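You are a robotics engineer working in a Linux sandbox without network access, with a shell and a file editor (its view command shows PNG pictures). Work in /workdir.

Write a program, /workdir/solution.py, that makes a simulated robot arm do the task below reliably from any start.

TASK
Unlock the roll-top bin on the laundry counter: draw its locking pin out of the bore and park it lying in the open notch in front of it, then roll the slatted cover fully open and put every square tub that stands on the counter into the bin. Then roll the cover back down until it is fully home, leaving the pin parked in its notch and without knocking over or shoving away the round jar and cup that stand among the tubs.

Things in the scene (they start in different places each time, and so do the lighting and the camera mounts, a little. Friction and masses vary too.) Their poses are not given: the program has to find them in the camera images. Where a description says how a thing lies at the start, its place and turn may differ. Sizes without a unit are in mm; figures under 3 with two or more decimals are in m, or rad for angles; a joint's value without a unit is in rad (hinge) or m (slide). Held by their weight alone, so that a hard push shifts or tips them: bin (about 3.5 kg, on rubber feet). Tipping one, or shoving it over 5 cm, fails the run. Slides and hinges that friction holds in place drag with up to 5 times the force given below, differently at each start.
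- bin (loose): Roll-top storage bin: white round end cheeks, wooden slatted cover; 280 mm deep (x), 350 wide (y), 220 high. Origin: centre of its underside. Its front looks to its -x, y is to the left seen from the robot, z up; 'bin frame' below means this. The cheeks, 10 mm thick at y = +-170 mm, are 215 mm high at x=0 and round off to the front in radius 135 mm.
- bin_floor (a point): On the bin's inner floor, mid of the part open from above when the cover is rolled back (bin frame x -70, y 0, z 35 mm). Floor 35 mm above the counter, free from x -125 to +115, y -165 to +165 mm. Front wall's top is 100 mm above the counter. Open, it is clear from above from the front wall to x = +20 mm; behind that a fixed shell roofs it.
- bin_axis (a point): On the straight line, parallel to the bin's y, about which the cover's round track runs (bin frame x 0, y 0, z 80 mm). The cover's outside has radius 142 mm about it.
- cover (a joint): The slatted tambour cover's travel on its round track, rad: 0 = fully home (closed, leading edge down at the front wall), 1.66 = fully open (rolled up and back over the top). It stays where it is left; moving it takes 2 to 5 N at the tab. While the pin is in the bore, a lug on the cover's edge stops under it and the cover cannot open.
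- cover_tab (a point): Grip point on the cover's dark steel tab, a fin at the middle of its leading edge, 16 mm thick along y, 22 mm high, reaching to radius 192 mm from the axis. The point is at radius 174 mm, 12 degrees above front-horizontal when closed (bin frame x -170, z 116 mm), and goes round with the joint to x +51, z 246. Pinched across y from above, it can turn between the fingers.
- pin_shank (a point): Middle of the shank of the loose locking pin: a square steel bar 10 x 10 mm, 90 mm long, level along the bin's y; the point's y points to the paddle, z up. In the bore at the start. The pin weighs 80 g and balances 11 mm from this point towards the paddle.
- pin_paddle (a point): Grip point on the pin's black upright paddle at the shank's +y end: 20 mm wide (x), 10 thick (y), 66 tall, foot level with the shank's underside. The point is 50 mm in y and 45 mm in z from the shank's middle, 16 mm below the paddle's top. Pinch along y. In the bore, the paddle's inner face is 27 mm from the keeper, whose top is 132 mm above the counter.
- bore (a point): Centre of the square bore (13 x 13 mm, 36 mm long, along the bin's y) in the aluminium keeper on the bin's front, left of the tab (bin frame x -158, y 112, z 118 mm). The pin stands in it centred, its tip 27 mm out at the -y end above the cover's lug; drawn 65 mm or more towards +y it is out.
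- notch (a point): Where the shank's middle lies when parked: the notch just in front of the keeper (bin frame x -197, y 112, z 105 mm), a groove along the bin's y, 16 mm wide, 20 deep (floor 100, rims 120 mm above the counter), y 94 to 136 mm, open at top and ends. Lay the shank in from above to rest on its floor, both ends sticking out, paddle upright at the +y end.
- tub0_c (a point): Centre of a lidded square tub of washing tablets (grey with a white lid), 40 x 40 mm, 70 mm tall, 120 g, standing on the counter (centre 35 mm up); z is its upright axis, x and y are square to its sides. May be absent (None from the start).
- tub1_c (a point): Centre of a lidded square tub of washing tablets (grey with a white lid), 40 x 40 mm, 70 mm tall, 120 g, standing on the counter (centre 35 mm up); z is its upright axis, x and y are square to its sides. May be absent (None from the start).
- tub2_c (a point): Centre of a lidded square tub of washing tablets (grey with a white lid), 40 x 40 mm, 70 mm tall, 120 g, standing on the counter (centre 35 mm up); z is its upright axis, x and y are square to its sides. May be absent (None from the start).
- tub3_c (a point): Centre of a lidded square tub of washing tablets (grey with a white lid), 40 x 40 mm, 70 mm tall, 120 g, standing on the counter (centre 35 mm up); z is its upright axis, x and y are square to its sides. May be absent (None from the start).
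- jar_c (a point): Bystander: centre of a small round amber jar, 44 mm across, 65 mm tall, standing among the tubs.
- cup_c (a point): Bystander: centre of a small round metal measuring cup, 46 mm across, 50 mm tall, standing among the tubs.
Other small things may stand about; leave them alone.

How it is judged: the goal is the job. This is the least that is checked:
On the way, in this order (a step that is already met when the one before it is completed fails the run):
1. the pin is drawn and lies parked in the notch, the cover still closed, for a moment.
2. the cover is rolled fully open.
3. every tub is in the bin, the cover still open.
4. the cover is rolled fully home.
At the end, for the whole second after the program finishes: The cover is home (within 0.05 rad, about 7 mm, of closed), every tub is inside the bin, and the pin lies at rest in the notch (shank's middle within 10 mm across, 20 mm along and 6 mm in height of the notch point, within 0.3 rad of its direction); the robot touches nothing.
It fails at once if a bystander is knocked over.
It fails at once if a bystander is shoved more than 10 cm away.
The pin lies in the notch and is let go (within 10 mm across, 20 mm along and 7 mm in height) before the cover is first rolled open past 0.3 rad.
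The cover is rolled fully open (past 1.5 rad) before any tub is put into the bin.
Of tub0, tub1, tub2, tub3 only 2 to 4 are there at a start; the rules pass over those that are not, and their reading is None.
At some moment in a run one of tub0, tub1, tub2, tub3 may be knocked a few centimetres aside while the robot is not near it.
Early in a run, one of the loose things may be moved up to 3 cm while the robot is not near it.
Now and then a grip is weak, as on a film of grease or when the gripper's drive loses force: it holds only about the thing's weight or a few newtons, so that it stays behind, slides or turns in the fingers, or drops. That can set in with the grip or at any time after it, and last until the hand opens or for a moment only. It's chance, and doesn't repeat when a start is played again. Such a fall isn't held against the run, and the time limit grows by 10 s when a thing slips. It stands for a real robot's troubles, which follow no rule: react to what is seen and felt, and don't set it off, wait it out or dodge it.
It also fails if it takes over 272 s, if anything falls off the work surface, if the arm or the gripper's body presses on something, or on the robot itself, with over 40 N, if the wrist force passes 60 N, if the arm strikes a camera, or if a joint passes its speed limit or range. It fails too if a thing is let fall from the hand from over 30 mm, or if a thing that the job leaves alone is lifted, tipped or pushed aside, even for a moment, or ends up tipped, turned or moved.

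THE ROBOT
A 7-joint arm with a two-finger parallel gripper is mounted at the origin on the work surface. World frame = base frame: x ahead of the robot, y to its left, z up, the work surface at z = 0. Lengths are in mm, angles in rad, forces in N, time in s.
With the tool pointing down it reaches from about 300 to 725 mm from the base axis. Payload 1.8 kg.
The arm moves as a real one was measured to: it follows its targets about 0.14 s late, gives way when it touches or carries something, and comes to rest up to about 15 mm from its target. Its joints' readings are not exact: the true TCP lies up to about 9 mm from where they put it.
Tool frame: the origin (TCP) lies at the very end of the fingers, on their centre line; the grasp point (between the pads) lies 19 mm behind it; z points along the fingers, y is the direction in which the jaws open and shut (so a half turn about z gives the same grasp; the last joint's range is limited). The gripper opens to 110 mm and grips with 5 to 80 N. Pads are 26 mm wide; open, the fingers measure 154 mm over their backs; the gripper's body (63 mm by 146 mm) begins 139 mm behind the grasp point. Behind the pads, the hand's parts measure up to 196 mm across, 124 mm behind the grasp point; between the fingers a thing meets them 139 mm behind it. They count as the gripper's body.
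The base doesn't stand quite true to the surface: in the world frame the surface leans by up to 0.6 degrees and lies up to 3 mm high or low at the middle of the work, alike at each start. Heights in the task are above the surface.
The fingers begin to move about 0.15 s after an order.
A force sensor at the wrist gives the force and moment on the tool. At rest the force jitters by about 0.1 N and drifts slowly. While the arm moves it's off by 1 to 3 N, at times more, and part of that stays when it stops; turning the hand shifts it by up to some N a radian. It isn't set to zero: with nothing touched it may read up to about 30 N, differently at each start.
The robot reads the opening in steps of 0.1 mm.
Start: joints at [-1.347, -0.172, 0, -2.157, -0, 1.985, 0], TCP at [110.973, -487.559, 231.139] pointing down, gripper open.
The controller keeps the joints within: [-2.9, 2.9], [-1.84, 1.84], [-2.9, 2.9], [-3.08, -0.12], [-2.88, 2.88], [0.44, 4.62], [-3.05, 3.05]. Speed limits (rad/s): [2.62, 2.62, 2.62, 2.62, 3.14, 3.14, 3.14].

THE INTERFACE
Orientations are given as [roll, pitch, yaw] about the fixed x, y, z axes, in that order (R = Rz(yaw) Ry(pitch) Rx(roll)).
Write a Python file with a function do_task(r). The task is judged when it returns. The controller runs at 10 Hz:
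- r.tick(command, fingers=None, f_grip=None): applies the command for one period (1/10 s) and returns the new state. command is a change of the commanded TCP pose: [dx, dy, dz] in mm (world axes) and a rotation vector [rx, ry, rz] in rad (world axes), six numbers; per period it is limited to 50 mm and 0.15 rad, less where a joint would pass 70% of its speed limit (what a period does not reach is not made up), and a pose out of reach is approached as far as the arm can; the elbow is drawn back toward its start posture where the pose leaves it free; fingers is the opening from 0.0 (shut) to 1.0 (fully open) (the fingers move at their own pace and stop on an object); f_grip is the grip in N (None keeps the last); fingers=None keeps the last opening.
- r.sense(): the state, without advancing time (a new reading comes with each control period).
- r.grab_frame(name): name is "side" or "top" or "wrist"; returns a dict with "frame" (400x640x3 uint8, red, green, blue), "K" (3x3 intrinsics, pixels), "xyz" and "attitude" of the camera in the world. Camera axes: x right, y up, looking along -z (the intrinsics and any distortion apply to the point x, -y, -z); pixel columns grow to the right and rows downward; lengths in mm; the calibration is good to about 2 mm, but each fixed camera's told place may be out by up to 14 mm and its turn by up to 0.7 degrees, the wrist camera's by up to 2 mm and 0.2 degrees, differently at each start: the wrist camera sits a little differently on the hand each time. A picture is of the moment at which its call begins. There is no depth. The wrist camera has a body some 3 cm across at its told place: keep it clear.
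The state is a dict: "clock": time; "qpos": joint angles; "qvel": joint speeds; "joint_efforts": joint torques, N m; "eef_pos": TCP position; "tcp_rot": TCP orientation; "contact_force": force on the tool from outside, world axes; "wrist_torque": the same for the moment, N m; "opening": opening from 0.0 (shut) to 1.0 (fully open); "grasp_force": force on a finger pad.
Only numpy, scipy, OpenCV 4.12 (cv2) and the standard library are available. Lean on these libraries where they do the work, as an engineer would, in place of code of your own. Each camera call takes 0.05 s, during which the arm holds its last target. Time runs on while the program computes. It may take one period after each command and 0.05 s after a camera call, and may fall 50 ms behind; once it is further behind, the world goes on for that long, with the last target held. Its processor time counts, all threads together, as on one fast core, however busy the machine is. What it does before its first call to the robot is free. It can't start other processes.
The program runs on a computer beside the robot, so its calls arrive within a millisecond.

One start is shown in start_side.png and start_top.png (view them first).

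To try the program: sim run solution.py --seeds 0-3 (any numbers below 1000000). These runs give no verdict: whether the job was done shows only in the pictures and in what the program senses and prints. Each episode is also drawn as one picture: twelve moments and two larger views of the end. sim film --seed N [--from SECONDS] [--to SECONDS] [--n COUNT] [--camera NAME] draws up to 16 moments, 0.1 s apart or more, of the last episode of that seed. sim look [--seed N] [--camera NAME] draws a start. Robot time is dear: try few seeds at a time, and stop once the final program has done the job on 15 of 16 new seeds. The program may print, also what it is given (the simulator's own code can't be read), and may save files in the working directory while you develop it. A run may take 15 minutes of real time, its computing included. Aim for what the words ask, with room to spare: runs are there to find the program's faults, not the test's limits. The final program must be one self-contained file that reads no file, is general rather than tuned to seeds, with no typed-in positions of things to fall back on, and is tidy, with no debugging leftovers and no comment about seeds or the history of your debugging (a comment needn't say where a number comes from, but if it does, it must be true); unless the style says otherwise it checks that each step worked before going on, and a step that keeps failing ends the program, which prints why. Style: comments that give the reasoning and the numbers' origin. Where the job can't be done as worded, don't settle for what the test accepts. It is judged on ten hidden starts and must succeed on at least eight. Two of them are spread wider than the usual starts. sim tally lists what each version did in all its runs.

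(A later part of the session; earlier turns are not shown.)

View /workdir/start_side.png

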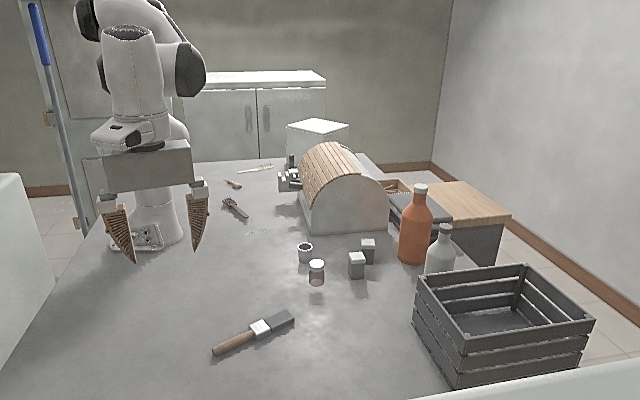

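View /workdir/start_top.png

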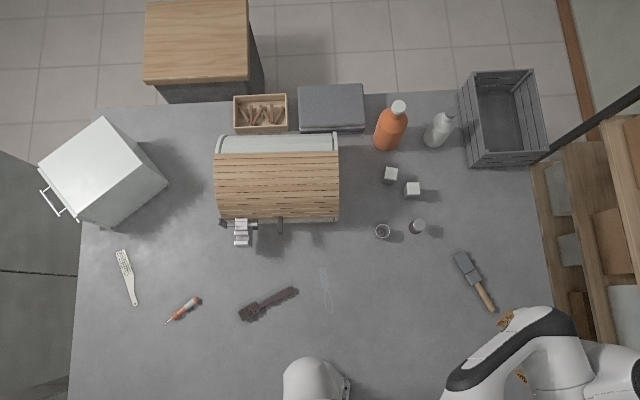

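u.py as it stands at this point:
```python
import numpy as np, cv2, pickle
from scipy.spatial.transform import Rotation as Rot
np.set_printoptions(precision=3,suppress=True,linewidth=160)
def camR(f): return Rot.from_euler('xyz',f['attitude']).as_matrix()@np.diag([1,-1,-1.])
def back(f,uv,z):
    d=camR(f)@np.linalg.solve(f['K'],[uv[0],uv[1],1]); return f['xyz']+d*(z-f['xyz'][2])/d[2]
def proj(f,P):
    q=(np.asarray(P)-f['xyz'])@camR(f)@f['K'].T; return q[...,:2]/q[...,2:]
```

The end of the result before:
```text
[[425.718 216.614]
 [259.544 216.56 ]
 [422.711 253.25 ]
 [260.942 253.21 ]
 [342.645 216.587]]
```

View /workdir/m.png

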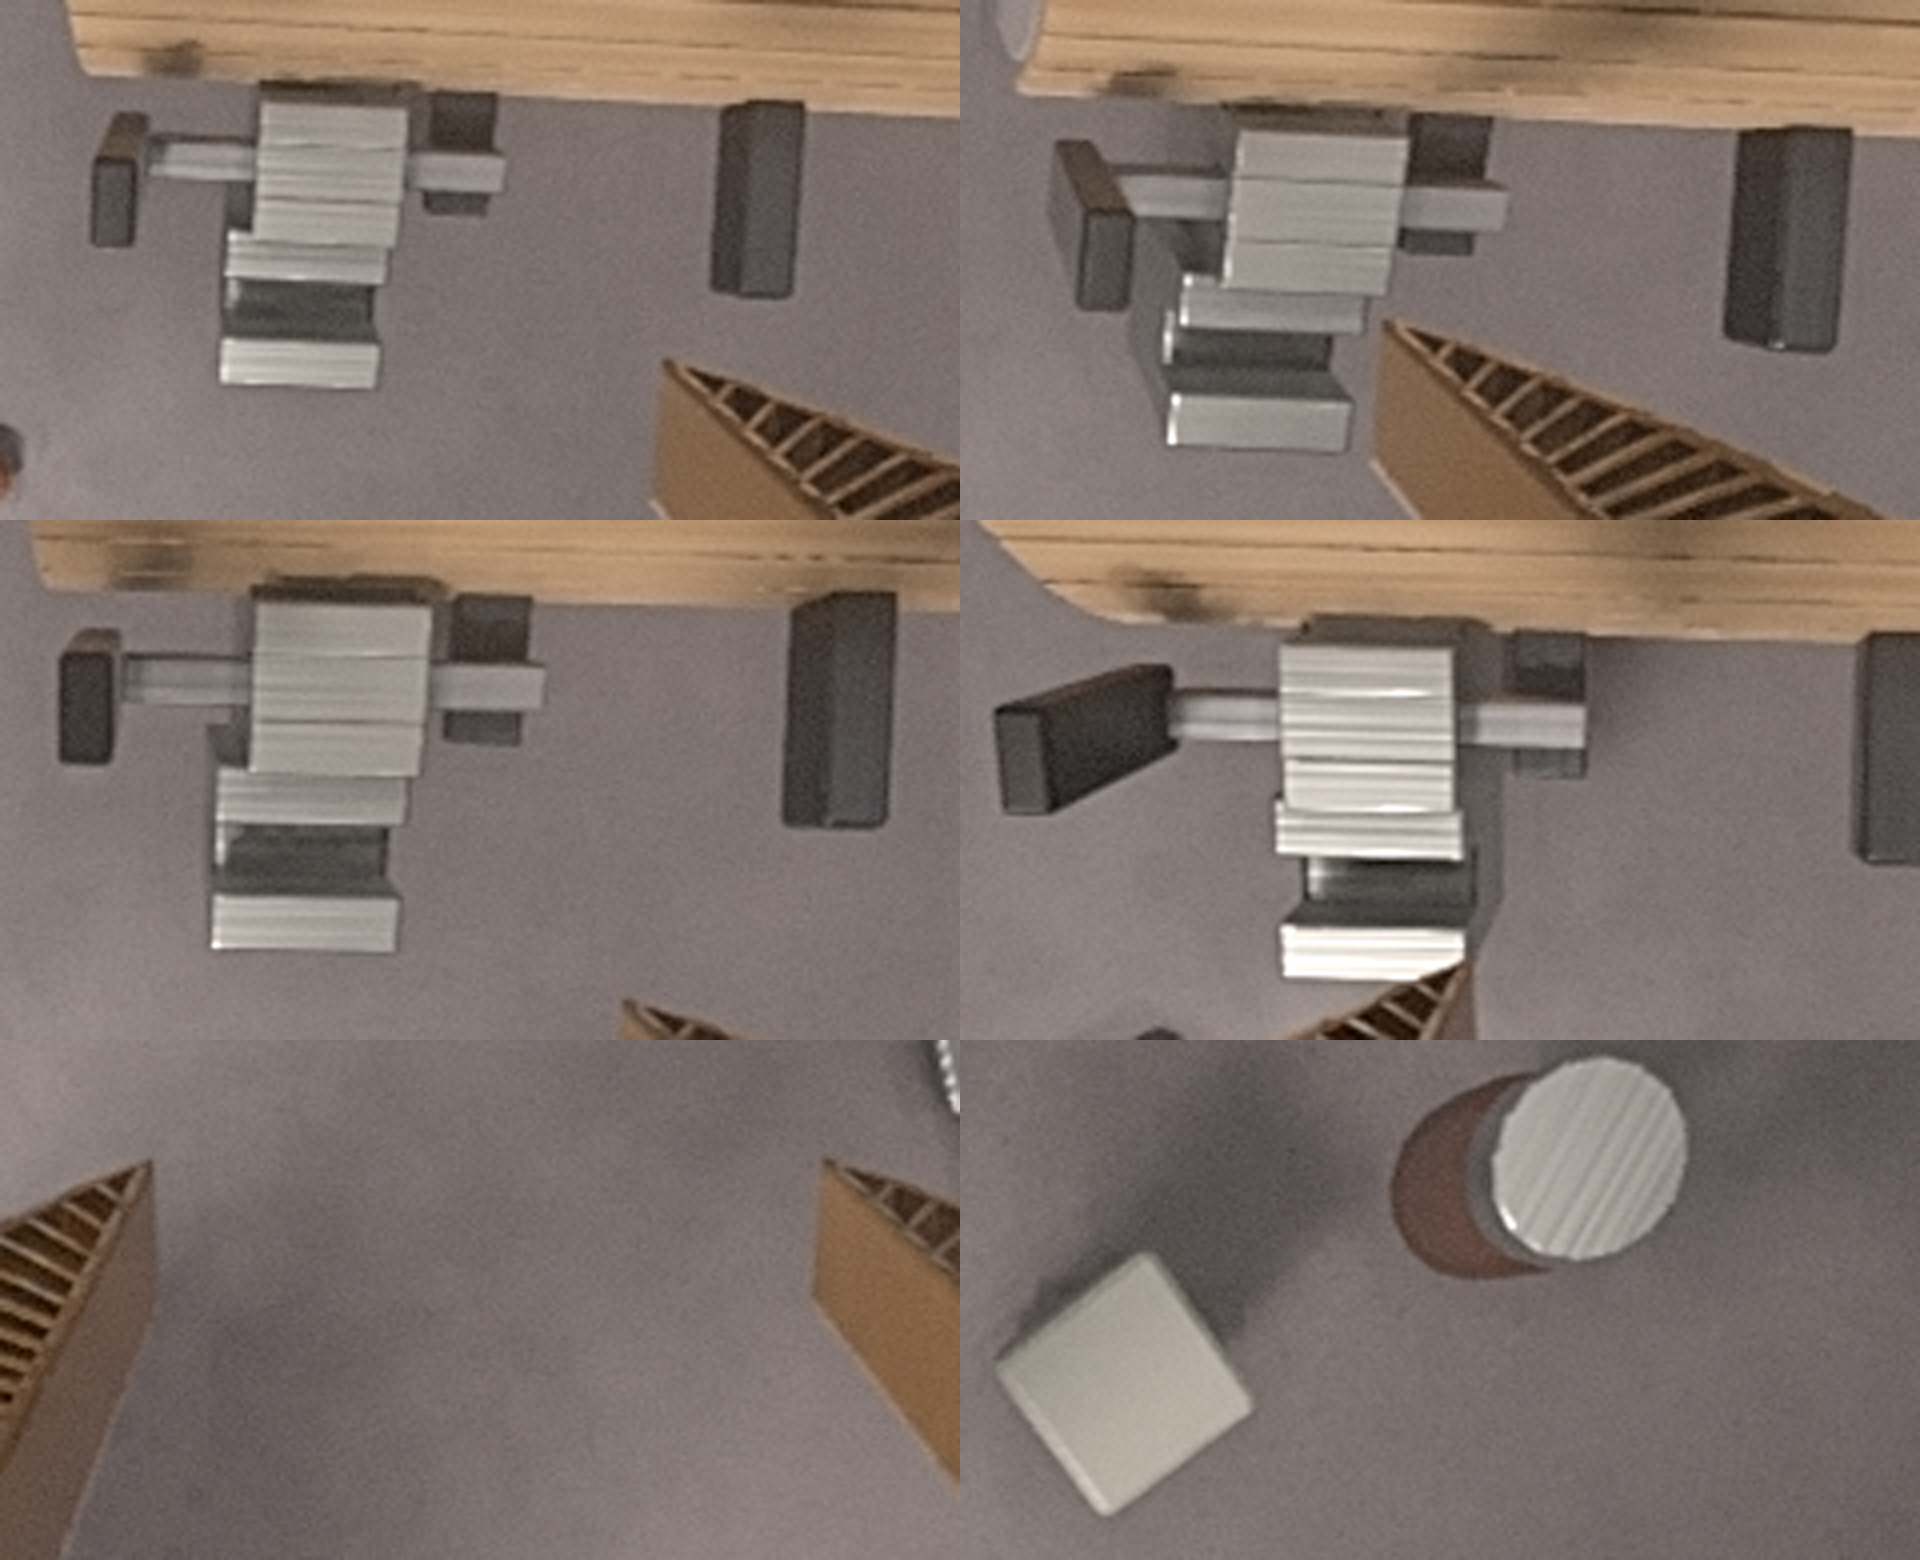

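```bash
cd /workdir; for s in $(seq 7 30); do sim look --seed $s --camera top >/dev/null; done; python3 -c "
import cv2,numpy as np
I=[cv2.imread(f'pics/look_{i}.png')[50:330,120:590] for i in range(8,32)]
cv2.imwrite('m.png',np.vstack([np.hstack(I[i:i+4]) for i in range(0,24,4)]))"
```

View /workdir/m.png

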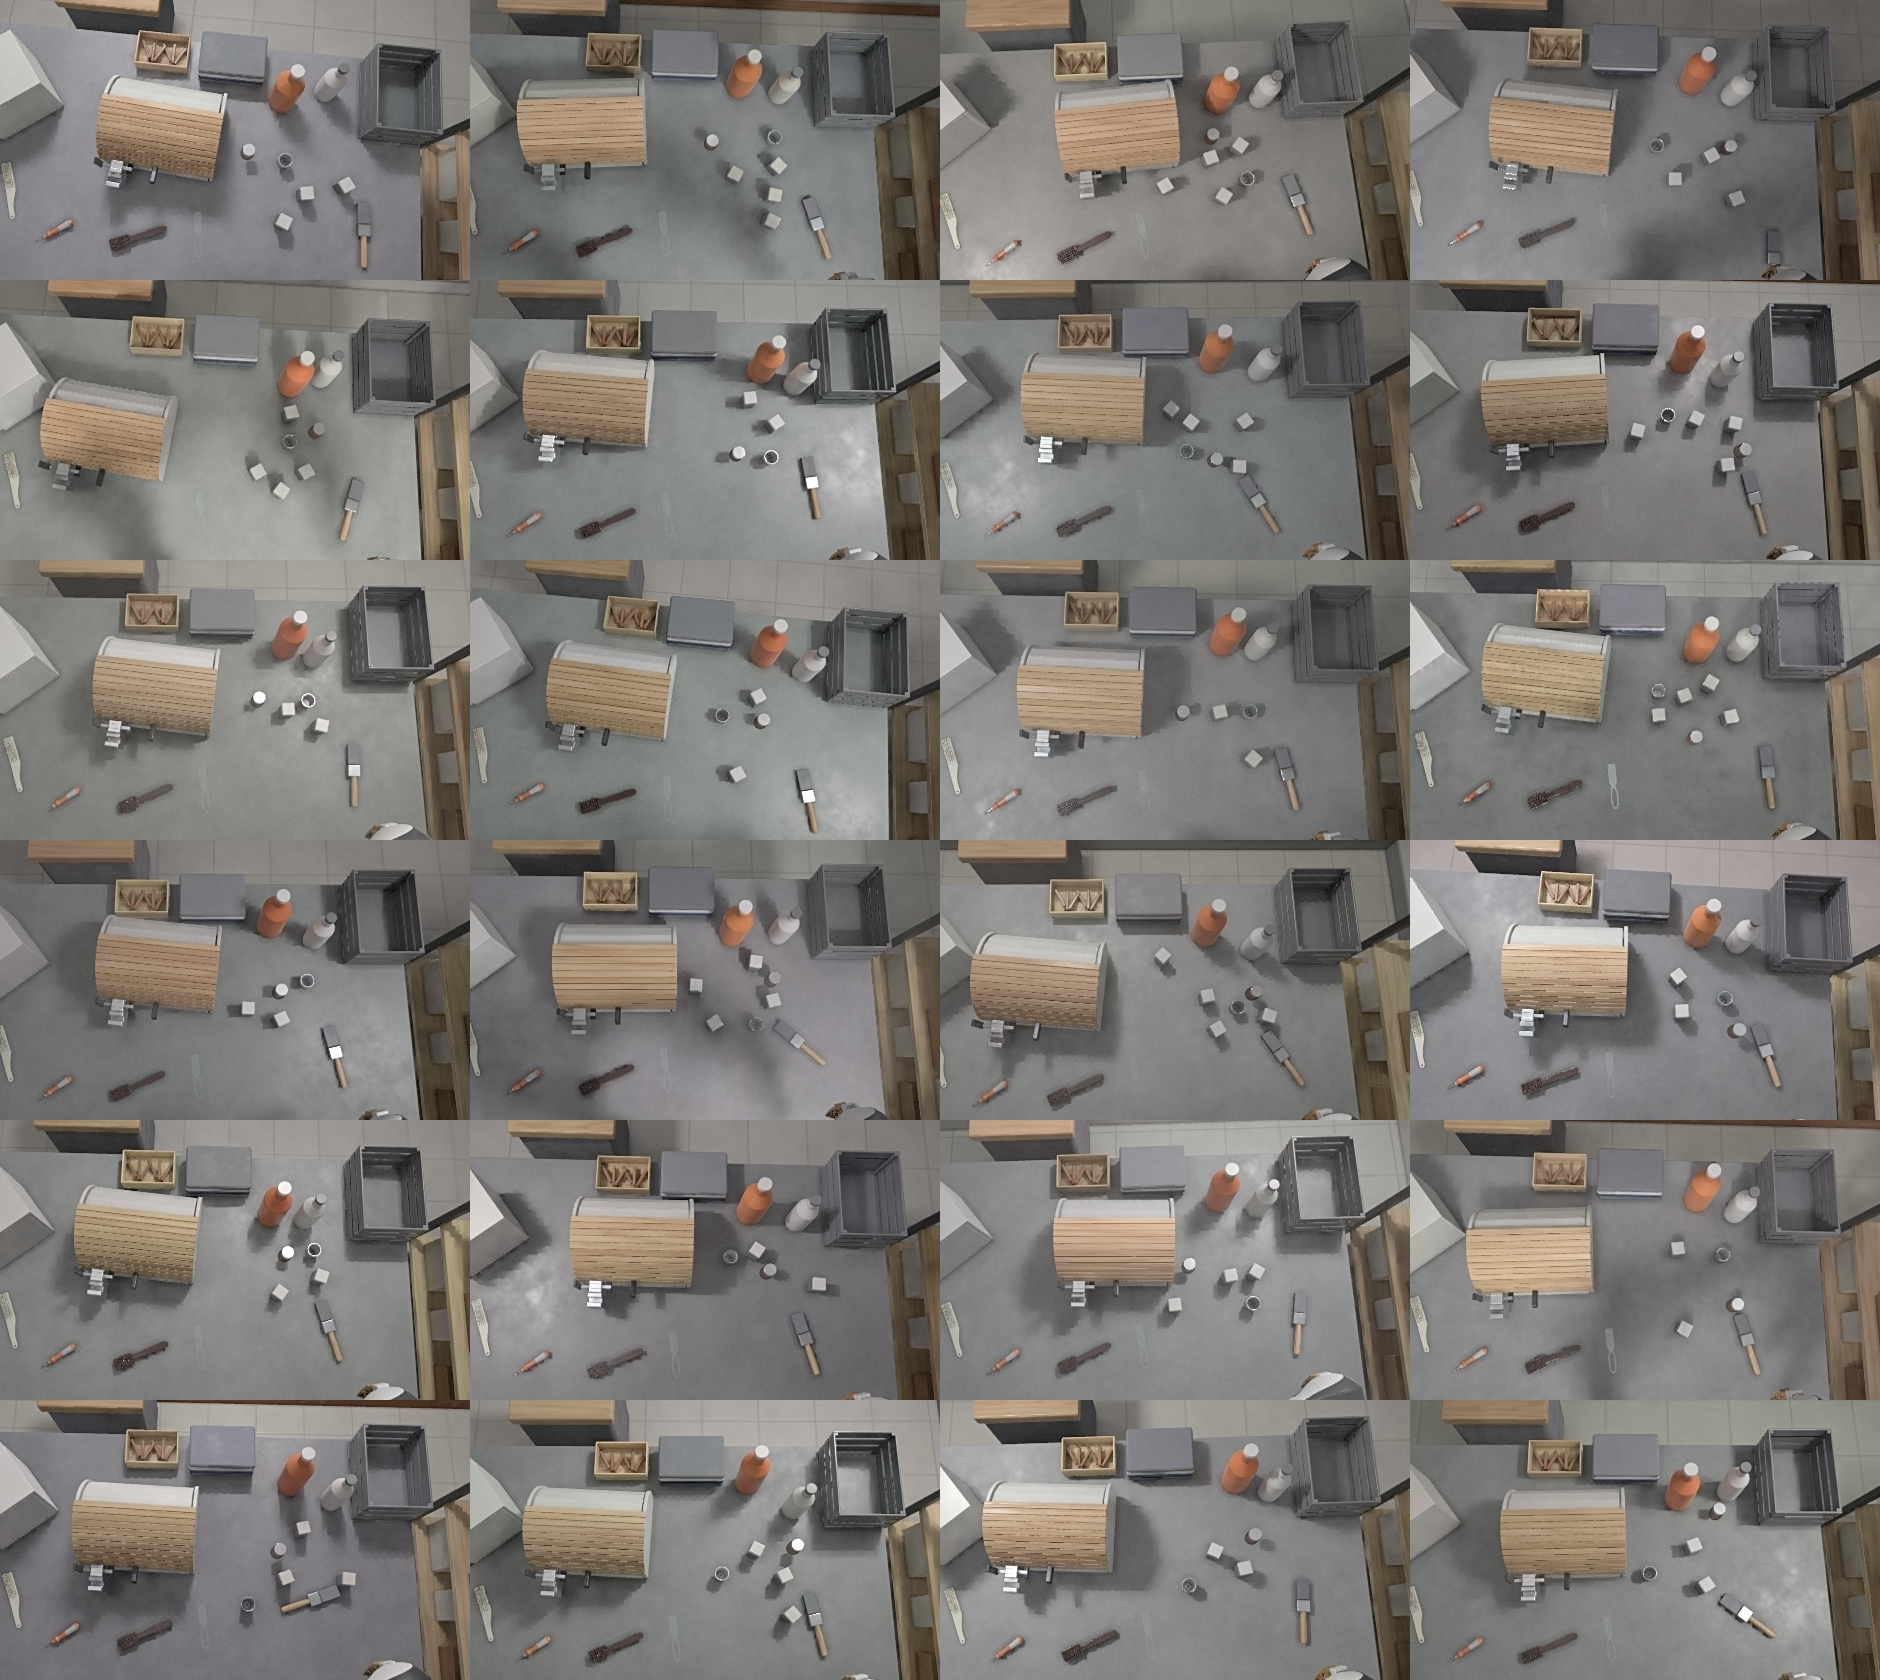

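```bash
cd /workdir; cat >> u.py <<'E'
DH=[(0,333,0),(0,0,-np.pi/2),(0,316,np.pi/2),(82.5,0,np.pi/2),(-82.5,384,-np.pi/2),(0,0,np.pi/2),(88,0,np.pi/2)]
def fk(q):
    T=np.eye(4);o=[];z=[]
    for (a,d,al),t in zip(DH,q):
        ca,sa,c,s=np.cos(al),np.sin(al),np.cos(t),np.sin(t)
        T=T@np.array([[c,-s,0,a],[s*ca,c*ca,-sa,-d*sa],[s*sa,c*sa,ca,d*ca],[0,0,0,1]]);o.append(T[:3,3]);z.append(T[:3,2])
    return T,np.array(o),np.array(z)
def jac(q,p):
    T,o,z=fk(q); return np.vstack([np.cross(z,p-o).T,z.T])
def tri(obs):
    A=np.zeros((3,3));b=np.zeros(3)
    for f,uv in obs:
        d=camR(f)@np.linalg.solve(f['K'],[uv[0],uv[1],1]);d/=np.linalg.norm(d);M=np.eye(3)-np.outer(d,d);A+=M;b+=M@f['xyz']
    return np.linalg.solve(A,b)
E
cat > a1.py <<'E'
from u import *
from scipy.optimize import least_squares
F,L=pickle.load(open('d/e1.pk','rb'))
s=L[50][2];T,_,_=fk(s['qpos']);print(np.linalg.inv(T)@np.r_[s['eef_pos'],1], (Rot.from_matrix(T[:3,:3]).inv()*Rot.from_euler('xyz',s['tcp_rot'])).as_rotvec())
Q=np.array([l[2]['qpos'] for l in L]);V=np.array([l[2]['qvel'] for l in L])
E=np.array([np.r_[l[2]['eef_pos']-l[0],(Rot.from_euler('xyz',l[2]['tcp_rot'])*Rot.from_rotvec(l[1]).inv()).as_rotvec()] for l in L])
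J=np.array([jac(l[2]['qpos'],l[2]['eef_pos']) for l in L])
EQ=np.array([np.linalg.pinv(j)@e for j,e in zip(J,E)])
import matplotlib; matplotlib.use('Agg'); import matplotlib.pyplot as P
fig,ax=P.subplots(7,1,figsize=(16,14))
for j in range(7): ax[j].plot(EQ[:,j]*1e3);ax[j].plot(V[:,j]*100);ax[j].set_ylim(-30,30);ax[j].grid()
P.savefig('m.png')
E
python3 a1.py; python3 -c "
from u import *
F,L=pickle.load(open('d/e1.pk','rb'))
cv2.imwrite('m2.png',np.vstack([cv2.resize(F[i]['frame'][...,::-1],None,fx=2,fy=2,interpolation=cv2.INTER_CUBIC) for i in (0,1)]))"
```

View /workdir/m2.png

```text
[  0.   -0.  348.3   1. ] [ 0.  0. -0.]
Traceback (most recent call last):
  File "/workdir/a1.py", line 9, in <module>
    import matplotlib; matplotlib.use('Agg'); import matplotlib.pyplot as P
    ^^^^^^^^^^^^^^^^^
ModuleNotFoundError: No module named 'matplotlib'
```

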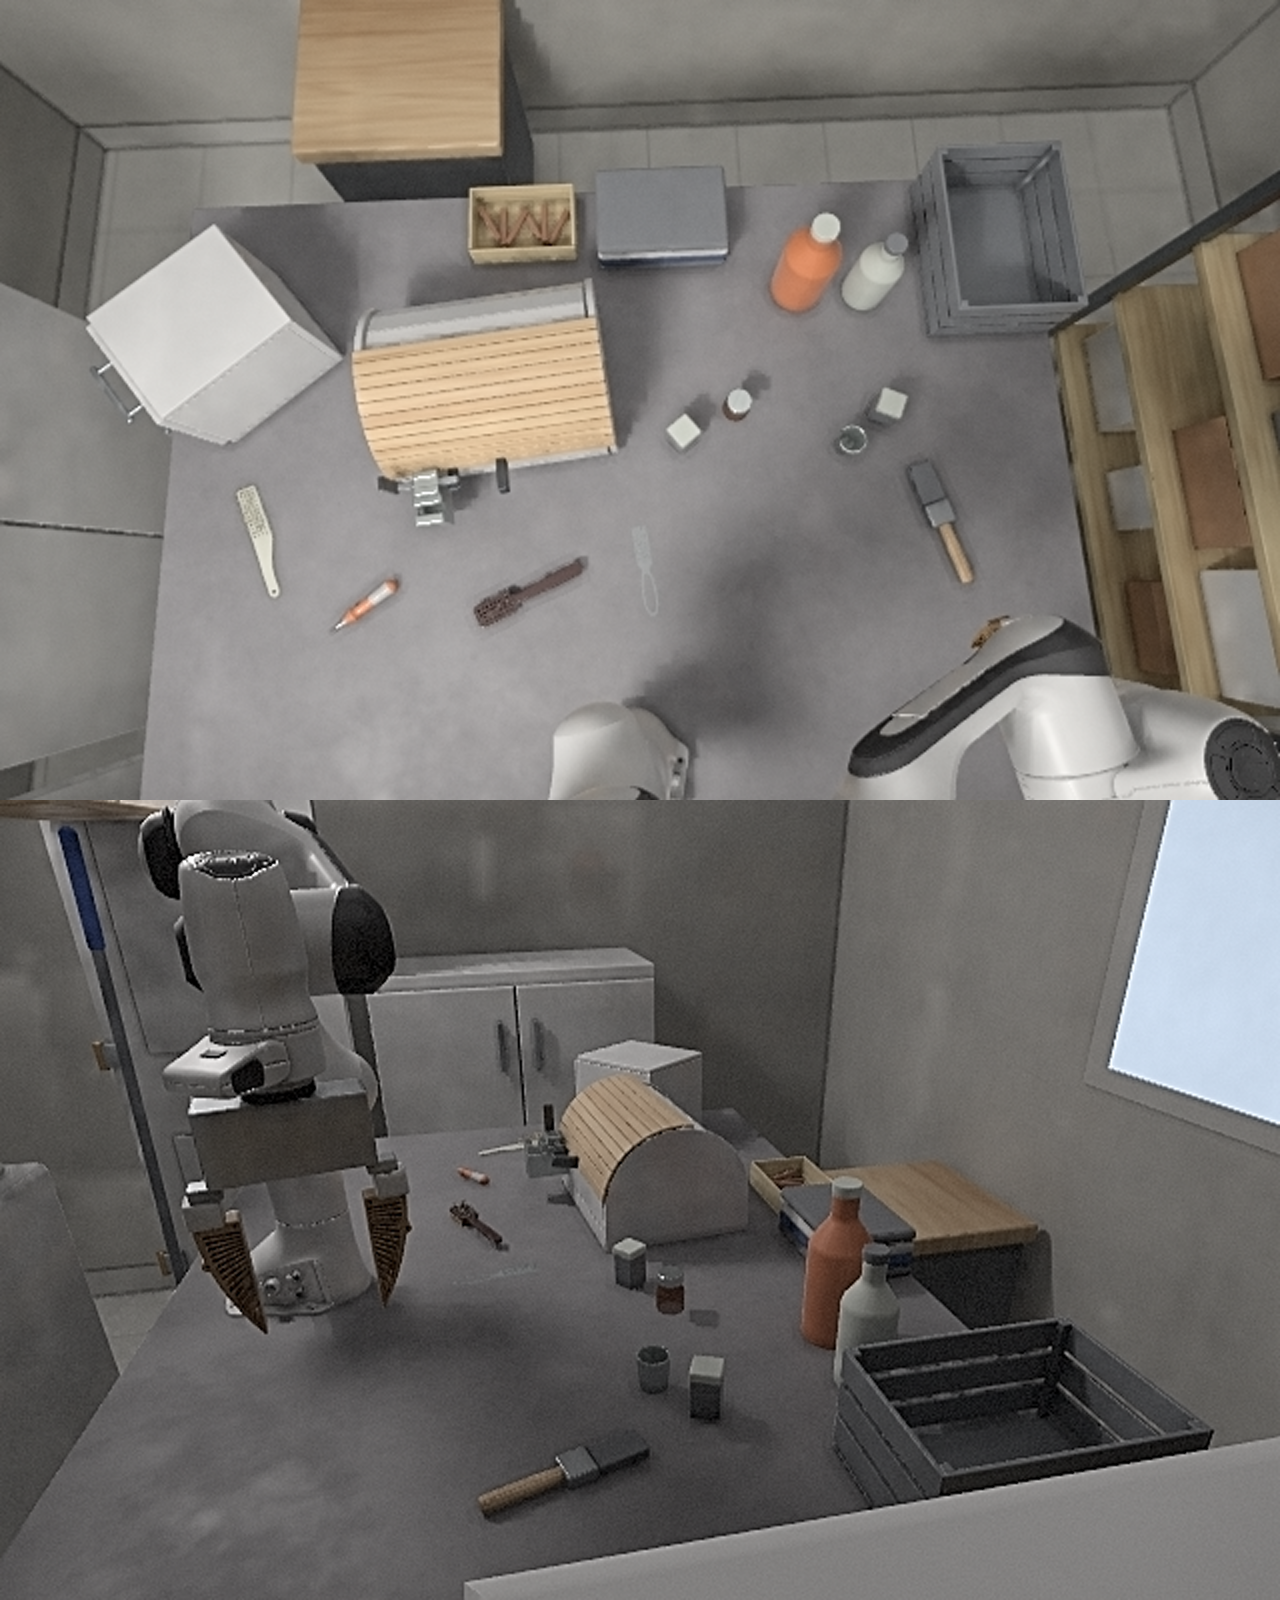

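```bash
cd /workdir; cat >> u.py <<'E'
def plot(series,fn,W=1600,H=190):
    out=[]
    for ys,lim in series:
        im=np.full((H,W,3),255,np.uint8);cv2.line(im,(0,H//2),(W,H//2),(180,)*3);cv2.line(im,(0,0),(W,0),(0,)*3)
        for k in(1,3):cv2.line(im,(0,k*H//4),(W,k*H//4),(230,)*3)
        for y,c in zip(ys,[(255,0,0),(0,0,255),(0,160,0),(0,0,0)]):
            cv2.polylines(im,[np.c_[np.arange(len(y))*W/len(y),H/2-np.clip(np.asarray(y)/lim,-1,1)*H/2].astype(np.int32)],False,c)
        cv2.putText(im,f'+-{lim} n={len(ys[0])}',(3,14),0,.45,(0,0,0));out.append(im)
    cv2.imwrite(fn,np.vstack(out))
E
sed -i '/matplotlib/,$d' a1.py; cat >> a1.py <<'E'
plot([([EQ[:,j]*1e3,V[:,j]*200],30) for j in range(7)],'m.png')
for n,a,b in [('or',(826,227),(847,1183)),('wh',(897,243),(876,1249)),('crate',(963,301),(845,1350)),('box',(163,425),(578,1056)),('box2',(292,320),(651,1072)),('ferr',(940,510),(575,1462)),('tub',(892,403),(707,1364))]:
    print(n,tri([(F[0],np.array(a)/2),(F[1],(np.array(b)-[0,800])/2)]))
E
python3 a1.py
```

View /workdir/m.png

```text
[  0.   -0.  348.3   1. ] [ 0.  0. -0.]
or [ 755.486 -312.412  215.44 ]
wh [ 742.779 -426.792  174.523]
crate [ 660.362 -536.362  115.34 ]
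box [517.187 668.511 183.804]
box2 [665.8   490.98  176.248]
ferr [ 347.9   -506.024   -8.323]
tub [ 524.039 -431.997   44.86 ]
```

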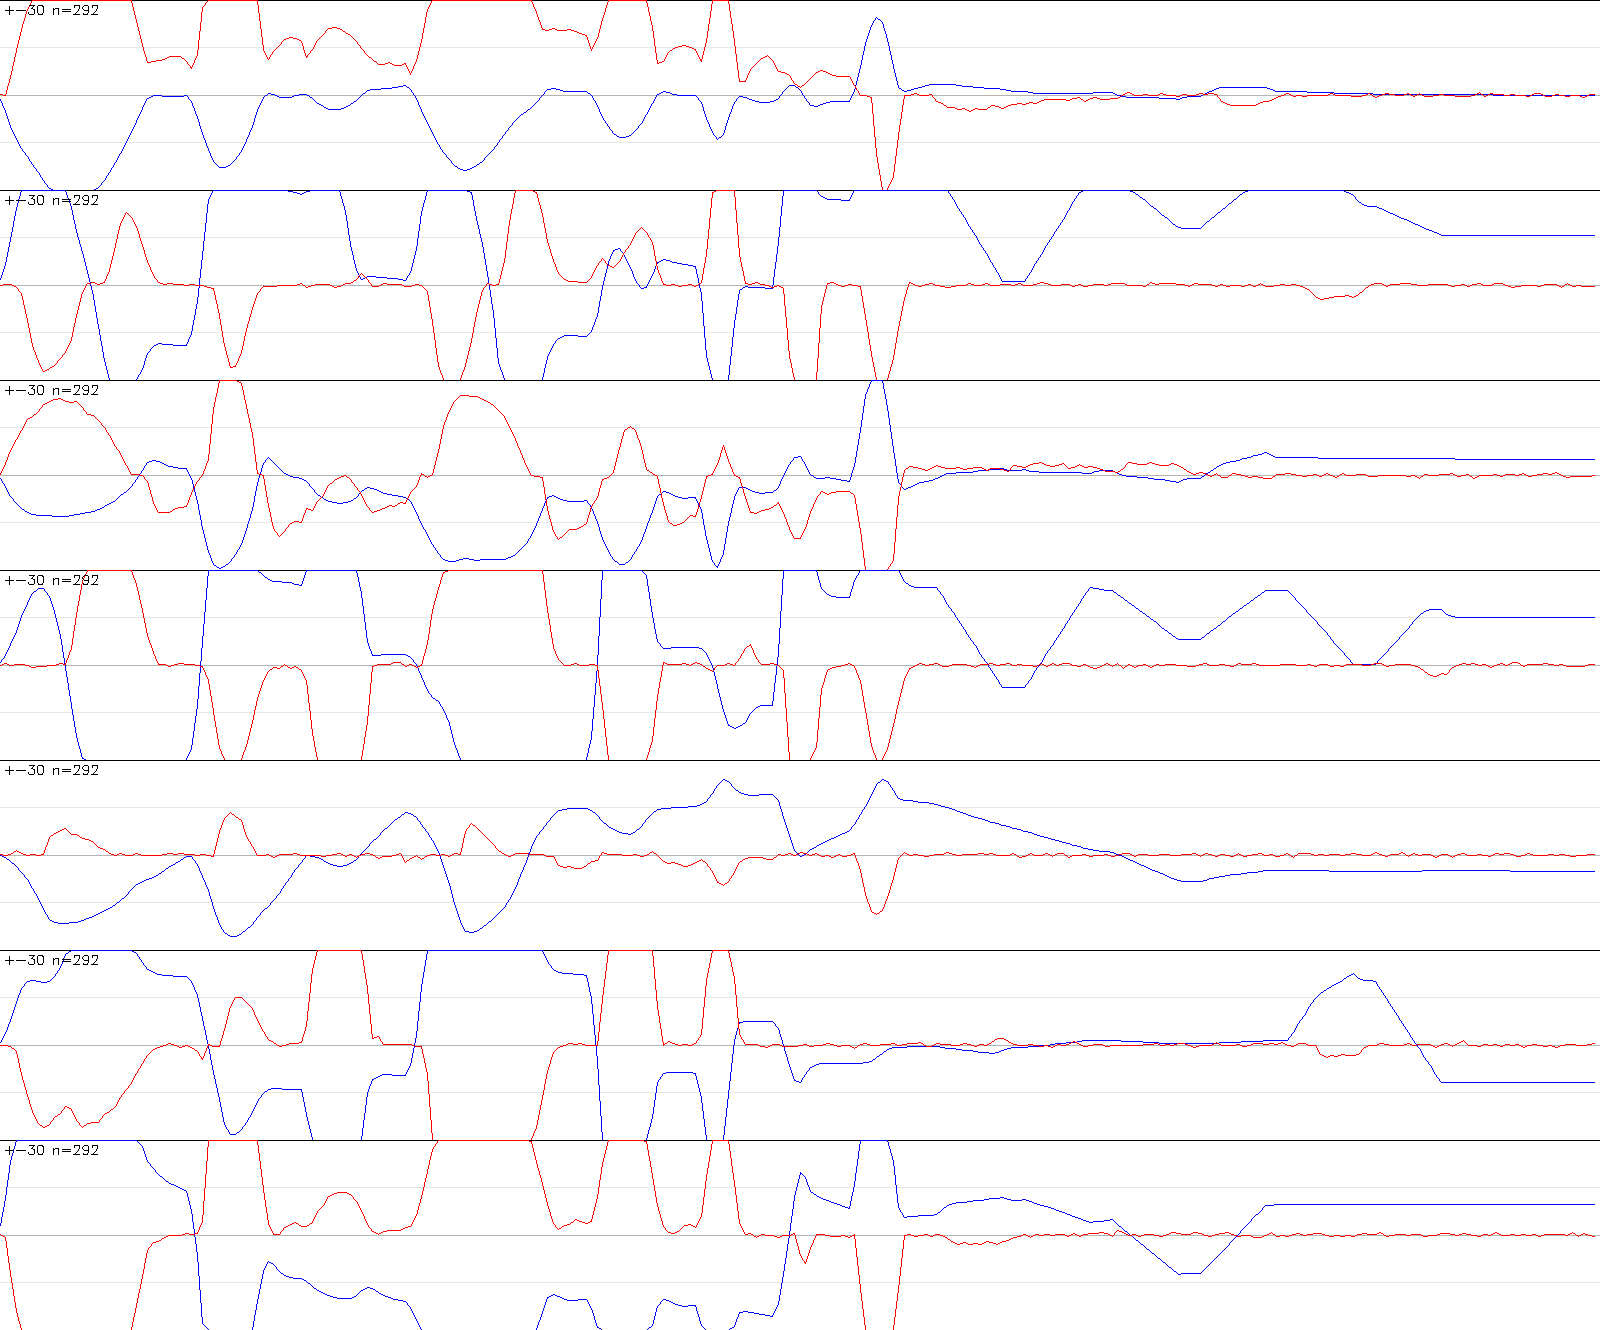

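```bash
cd /workdir; cat >> a1.py <<'E'
S=np.diag([1e-3]*3+[1]*3)
T_=np.array([l[2]['joint_efforts'] for l in L])
Kq=np.diag([40,30,50,25,35,25,10.]);Kx=np.diag([750,750,750,15,15,15.])
tau=[]
for l,e in zip(L,EQ):
    q=l[2]['qpos'];Tf,o,z=fk(q);Jf=S@jac(q,Tf[:3,3]+107*Tf[:3,2]);tau.append(-(Jf.T@Kx@Jf+Kq)@e)
tau=np.array(tau)
plot([([tau[:,j],V[:,j]*30,(T_[:,j]-T_[200,j]+tau[200,j])],4) for j in range(7)],'m.png')
E
python3 a1.py >/dev/null
```

View /workdir/m.png

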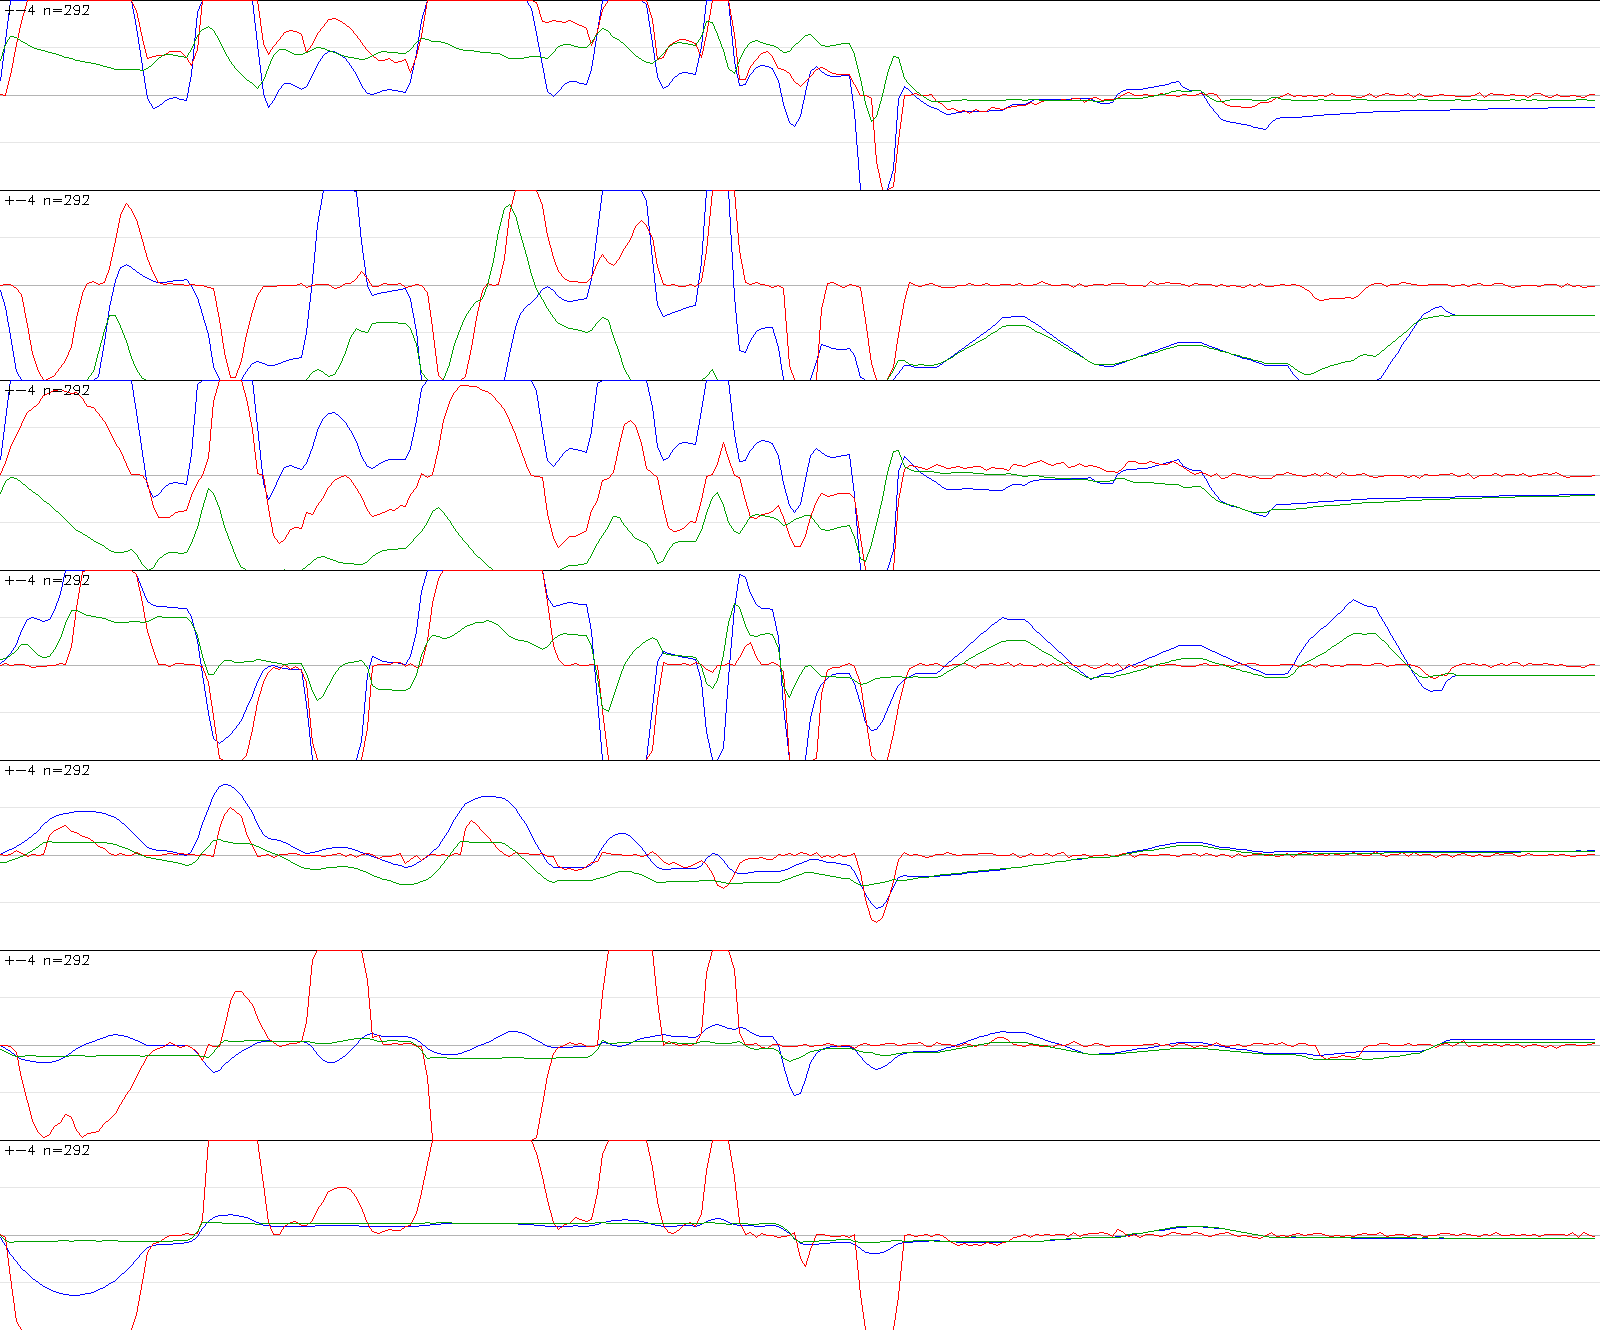

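```bash
cd /workdir; cat >> a1.py <<'E'
idx=np.arange(170,262)
for off in (107,250,348):
  def res(p):
    Kx=np.diag([p[0]]*3+[p[1]]*3);o=[]
    for i in idx:
        q=Q[i];Tf,_,_=fk(q);Jf=S@jac(q,Tf[:3,3]+off*Tf[:3,2]);e=EQ[i]*(1-p[3])+p[3]*EQ[i-1]
        o.append(-(Jf.T@Kx@Jf+Kq*p[2])@e-T_[i])
    o=np.array(o)[:68][:,[1,3,4,5,6]];return (o-o.mean(0)).ravel()
  r=least_squares(res,[500,15,1,0]);print(off,r.x,np.std(r.fun))
print(np.c_[E[:45,:3],np.diff([l[0] for l in L[:46]],axis=0)])
E
python3 a1.py | tail -48
```

```text
107 [412.784  13.099   0.946   0.174] 0.029816147916759975
250 [128.578   3.858   1.427   0.084] 0.06506518219299566
348 [76.111  1.954  1.51   0.076] 0.07419833446144838
[[ -1.164  -0.757  -0.391   3.363   2.18    1.149]
 [ -4.173  -2.857  -1.54    5.39    3.495   1.841]
 [ -7.558  -5.883  -3.388   7.24    4.694   2.473]
 [-10.215  -9.402  -5.88    8.914   5.78    3.045]
 [-12.171 -12.538  -8.864  10.412   6.751   3.557]
 [-13.752 -15.025 -11.116  11.734   7.608   4.008]
 [-15.197 -17.021 -12.038  12.879   8.351   4.4  ]
 [-16.638 -18.622 -11.928  13.848   8.979   4.731]
 [-18.103 -19.874 -11.414  14.641   9.493   5.002]
 [-19.331 -20.688 -11.052  15.258   9.893   5.213]
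 [-20.04  -20.926 -11.149  15.699  10.179   5.363]
 [-20.601 -20.665 -11.807  15.963  10.35    5.453]
 [-21.182 -19.929 -12.983  16.051  10.407   5.483]
 [-21.856 -18.795 -14.435  15.963  10.35    5.453]
 [-22.317 -17.741 -15.289  15.699  10.179   5.363]
 [-22.303 -17.07  -15.368  15.258   9.893   5.213]
 [-21.934 -16.539 -14.969  14.641   9.493   5.002]
 [-21.669 -15.599 -14.055  13.848   8.979   4.731]
 [-21.533 -14.221 -12.7    12.879   8.351   4.4  ]
 [-21.48  -12.492 -11.009  11.734   7.608   4.008]
 [-21.365 -10.583  -9.195  10.412   6.751   3.557]
 [-20.588  -8.845  -7.686   8.914   5.78    3.045]
 [-18.947  -7.344  -6.754   7.24    4.694   2.473]
 [-16.595  -5.985  -6.268   5.39    3.495   1.841]
 [-13.718  -4.583  -5.94    3.363   2.18    1.149]
 [-10.423  -2.991  -5.492   1.16    0.752   0.396]
 [ -6.717  -1.047  -4.82    0.      0.      0.   ]
 [ -3.771   0.554  -4.281   0.      0.      0.   ]
 [ -2.572   1.151  -4.134   0.      0.      0.   ]
 [ -2.462   1.12   -4.13    0.      0.      0.   ]
 [ -2.662   0.967  -4.085   0.      0.      0.   ]
 [ -2.725   0.99   -3.988   0.      0.      0.   ]
 [ -2.602   1.204  -3.899   0.      0.      0.   ]
 [ -2.391   1.499  -3.845   0.      0.      0.   ]
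 [ -2.174   1.78   -3.821   0.842   3.031  -0.505]
 [ -2.729  -0.812  -3.345   2.344   8.439  -1.406]
 [ -4.244  -7.769  -1.963   3.573  12.863  -2.144]
 [ -5.392 -16.438   0.045   4.529  16.304  -2.717]
 [ -5.342 -25.013   2.223   5.212  18.762  -3.127]
 [ -4.214 -31.643   2.983   5.621  20.237  -3.373]
 [ -3.076 -34.846   2.327   5.758  20.728  -3.455]
 [ -2.399 -34.596   1.578   5.621  20.237  -3.373]
 [ -1.727 -32.752   1.438   5.212  18.762  -3.127]
 [ -1.269 -29.869   1.612   4.529  16.304  -2.717]
 [ -1.015 -26.08    1.617   3.573  12.863  -2.144]]
```

```bash
cd /workdir; cat > mock.py <<'E'
"""my own rough arm model, fitted to the log, for tuning the servo offline"""
from u import *
S=np.diag([1e-3]*3+[1]*3)
Kq=np.diag([40,30,50,25,35,25,10.]);Kx=np.diag([400,400,400,15,15,15.])
Dq=np.diag([4,6,5,5,3,2,1.]);Dx=np.diag([37,37,37,2,2,2.])
Q0=np.array([-1.347,-0.172,0,-2.157,0,1.985,0])
def tcp(q):
    T,_,_=fk(q);return T[:3,3]+348.3*T[:3,2],Rot.from_matrix(T[:3,:3])
class Mock:
    def __init__(s,fr=(.5,1.2,.5,1.1,.4,.3,.35),bias=(0,-1.2,0,.4,0,0,0),delay=4):
        s.q=Q0.copy();s.v=np.zeros(7);s.qd=Q0.copy();s.p,s.R=tcp(s.q);s.fr=np.array(fr);s.b=np.array(bias);s.t=0;s.buf=[Q0.copy()]*delay;s.F=np.zeros(3)
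    def sense(s):
        p,R=tcp(s.q+np.random.randn(7)*3e-5);return dict(clock=s.t,qpos=s.q.copy(),qvel=s.v+np.random.randn(7)*.002,eef_pos=p,tcp_rot=R.as_euler('xyz'),contact_force=s.F.copy(),opening=1.,grasp_force=0.,wrist_torque=np.zeros(3))
    def tick(s,c,fingers=None,f_grip=None):
        s.p=s.p+c[:3];s.R=Rot.from_rotvec(c[3:])*s.R;q=s.qd.copy()
        J=jac(q,s.p);q=q+(np.eye(7)-np.linalg.pinv(J)@J)@(Q0-q)*.05
        for _ in range(3):
            p,R=tcp(q);q=q+np.linalg.pinv(jac(q,p))@np.r_[s.p-p,(s.R*R.inv()).as_rotvec()]
        T,o,z=fk(s.q);Jf=S@jac(s.q,T[:3,3]+107*T[:3,2]);K=Jf.T@Kx@Jf+Kq;D=Jf.T@Dx@Jf+Dq
        M=np.diag([.3,.3,.3,.3,.1,.1,.08])
        for k,m in((2,3),(3,3.5),(4,2.5),(6,4)):
            Jm=jac(s.q,o[k]+(150*z[6] if k==6 else 0))[:3]/1e3;Jm[:,k+1:]=0;M=M+m*Jm.T@Jm
        Jt=jac(s.q,tcp(s.q)[0])[:3]/1e3
        dt=.01;A=M+dt*D
        for i in range(10):
            s.buf.append(s.qd+(q-s.qd)*min(1,(i+1)/4));t=s.buf.pop(0)
            b=M@s.v+dt*(K@(t-s.q)-s.b+Jt.T@s.F);v=s.v.copy()
            for _ in range(6):
                for j in range(7):
                    x=b[j]-A[j]@v+A[j,j]*v[j];v[j]=np.sign(x)*max(abs(x)-dt*s.fr[j],0)/A[j,j]
            s.v=v;s.q=s.q+dt*v
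        s.qd=q;s.t+=.1;return s.sense()
if __name__=='__main__':
    F,L=pickle.load(open('d/e1.pk','rb'));m=Mock();o=[]
    for p,rv,st in L:
        x=m.tick(np.r_[p-m.p,(Rot.from_rotvec(rv)*m.R.inv()).as_rotvec()])
        f=lambda x:np.r_[x['eef_pos']-p,300*(Rot.from_euler('xyz',x['tcp_rot'])*Rot.from_rotvec(rv).inv()).as_rotvec()]
        o.append((f(st),f(x)))
    o=np.array(o);plot([([o[:,0,k],o[:,1,k]],30) for k in range(6)],'m.png')
E
python3 mock.py
```

View /workdir/m.png

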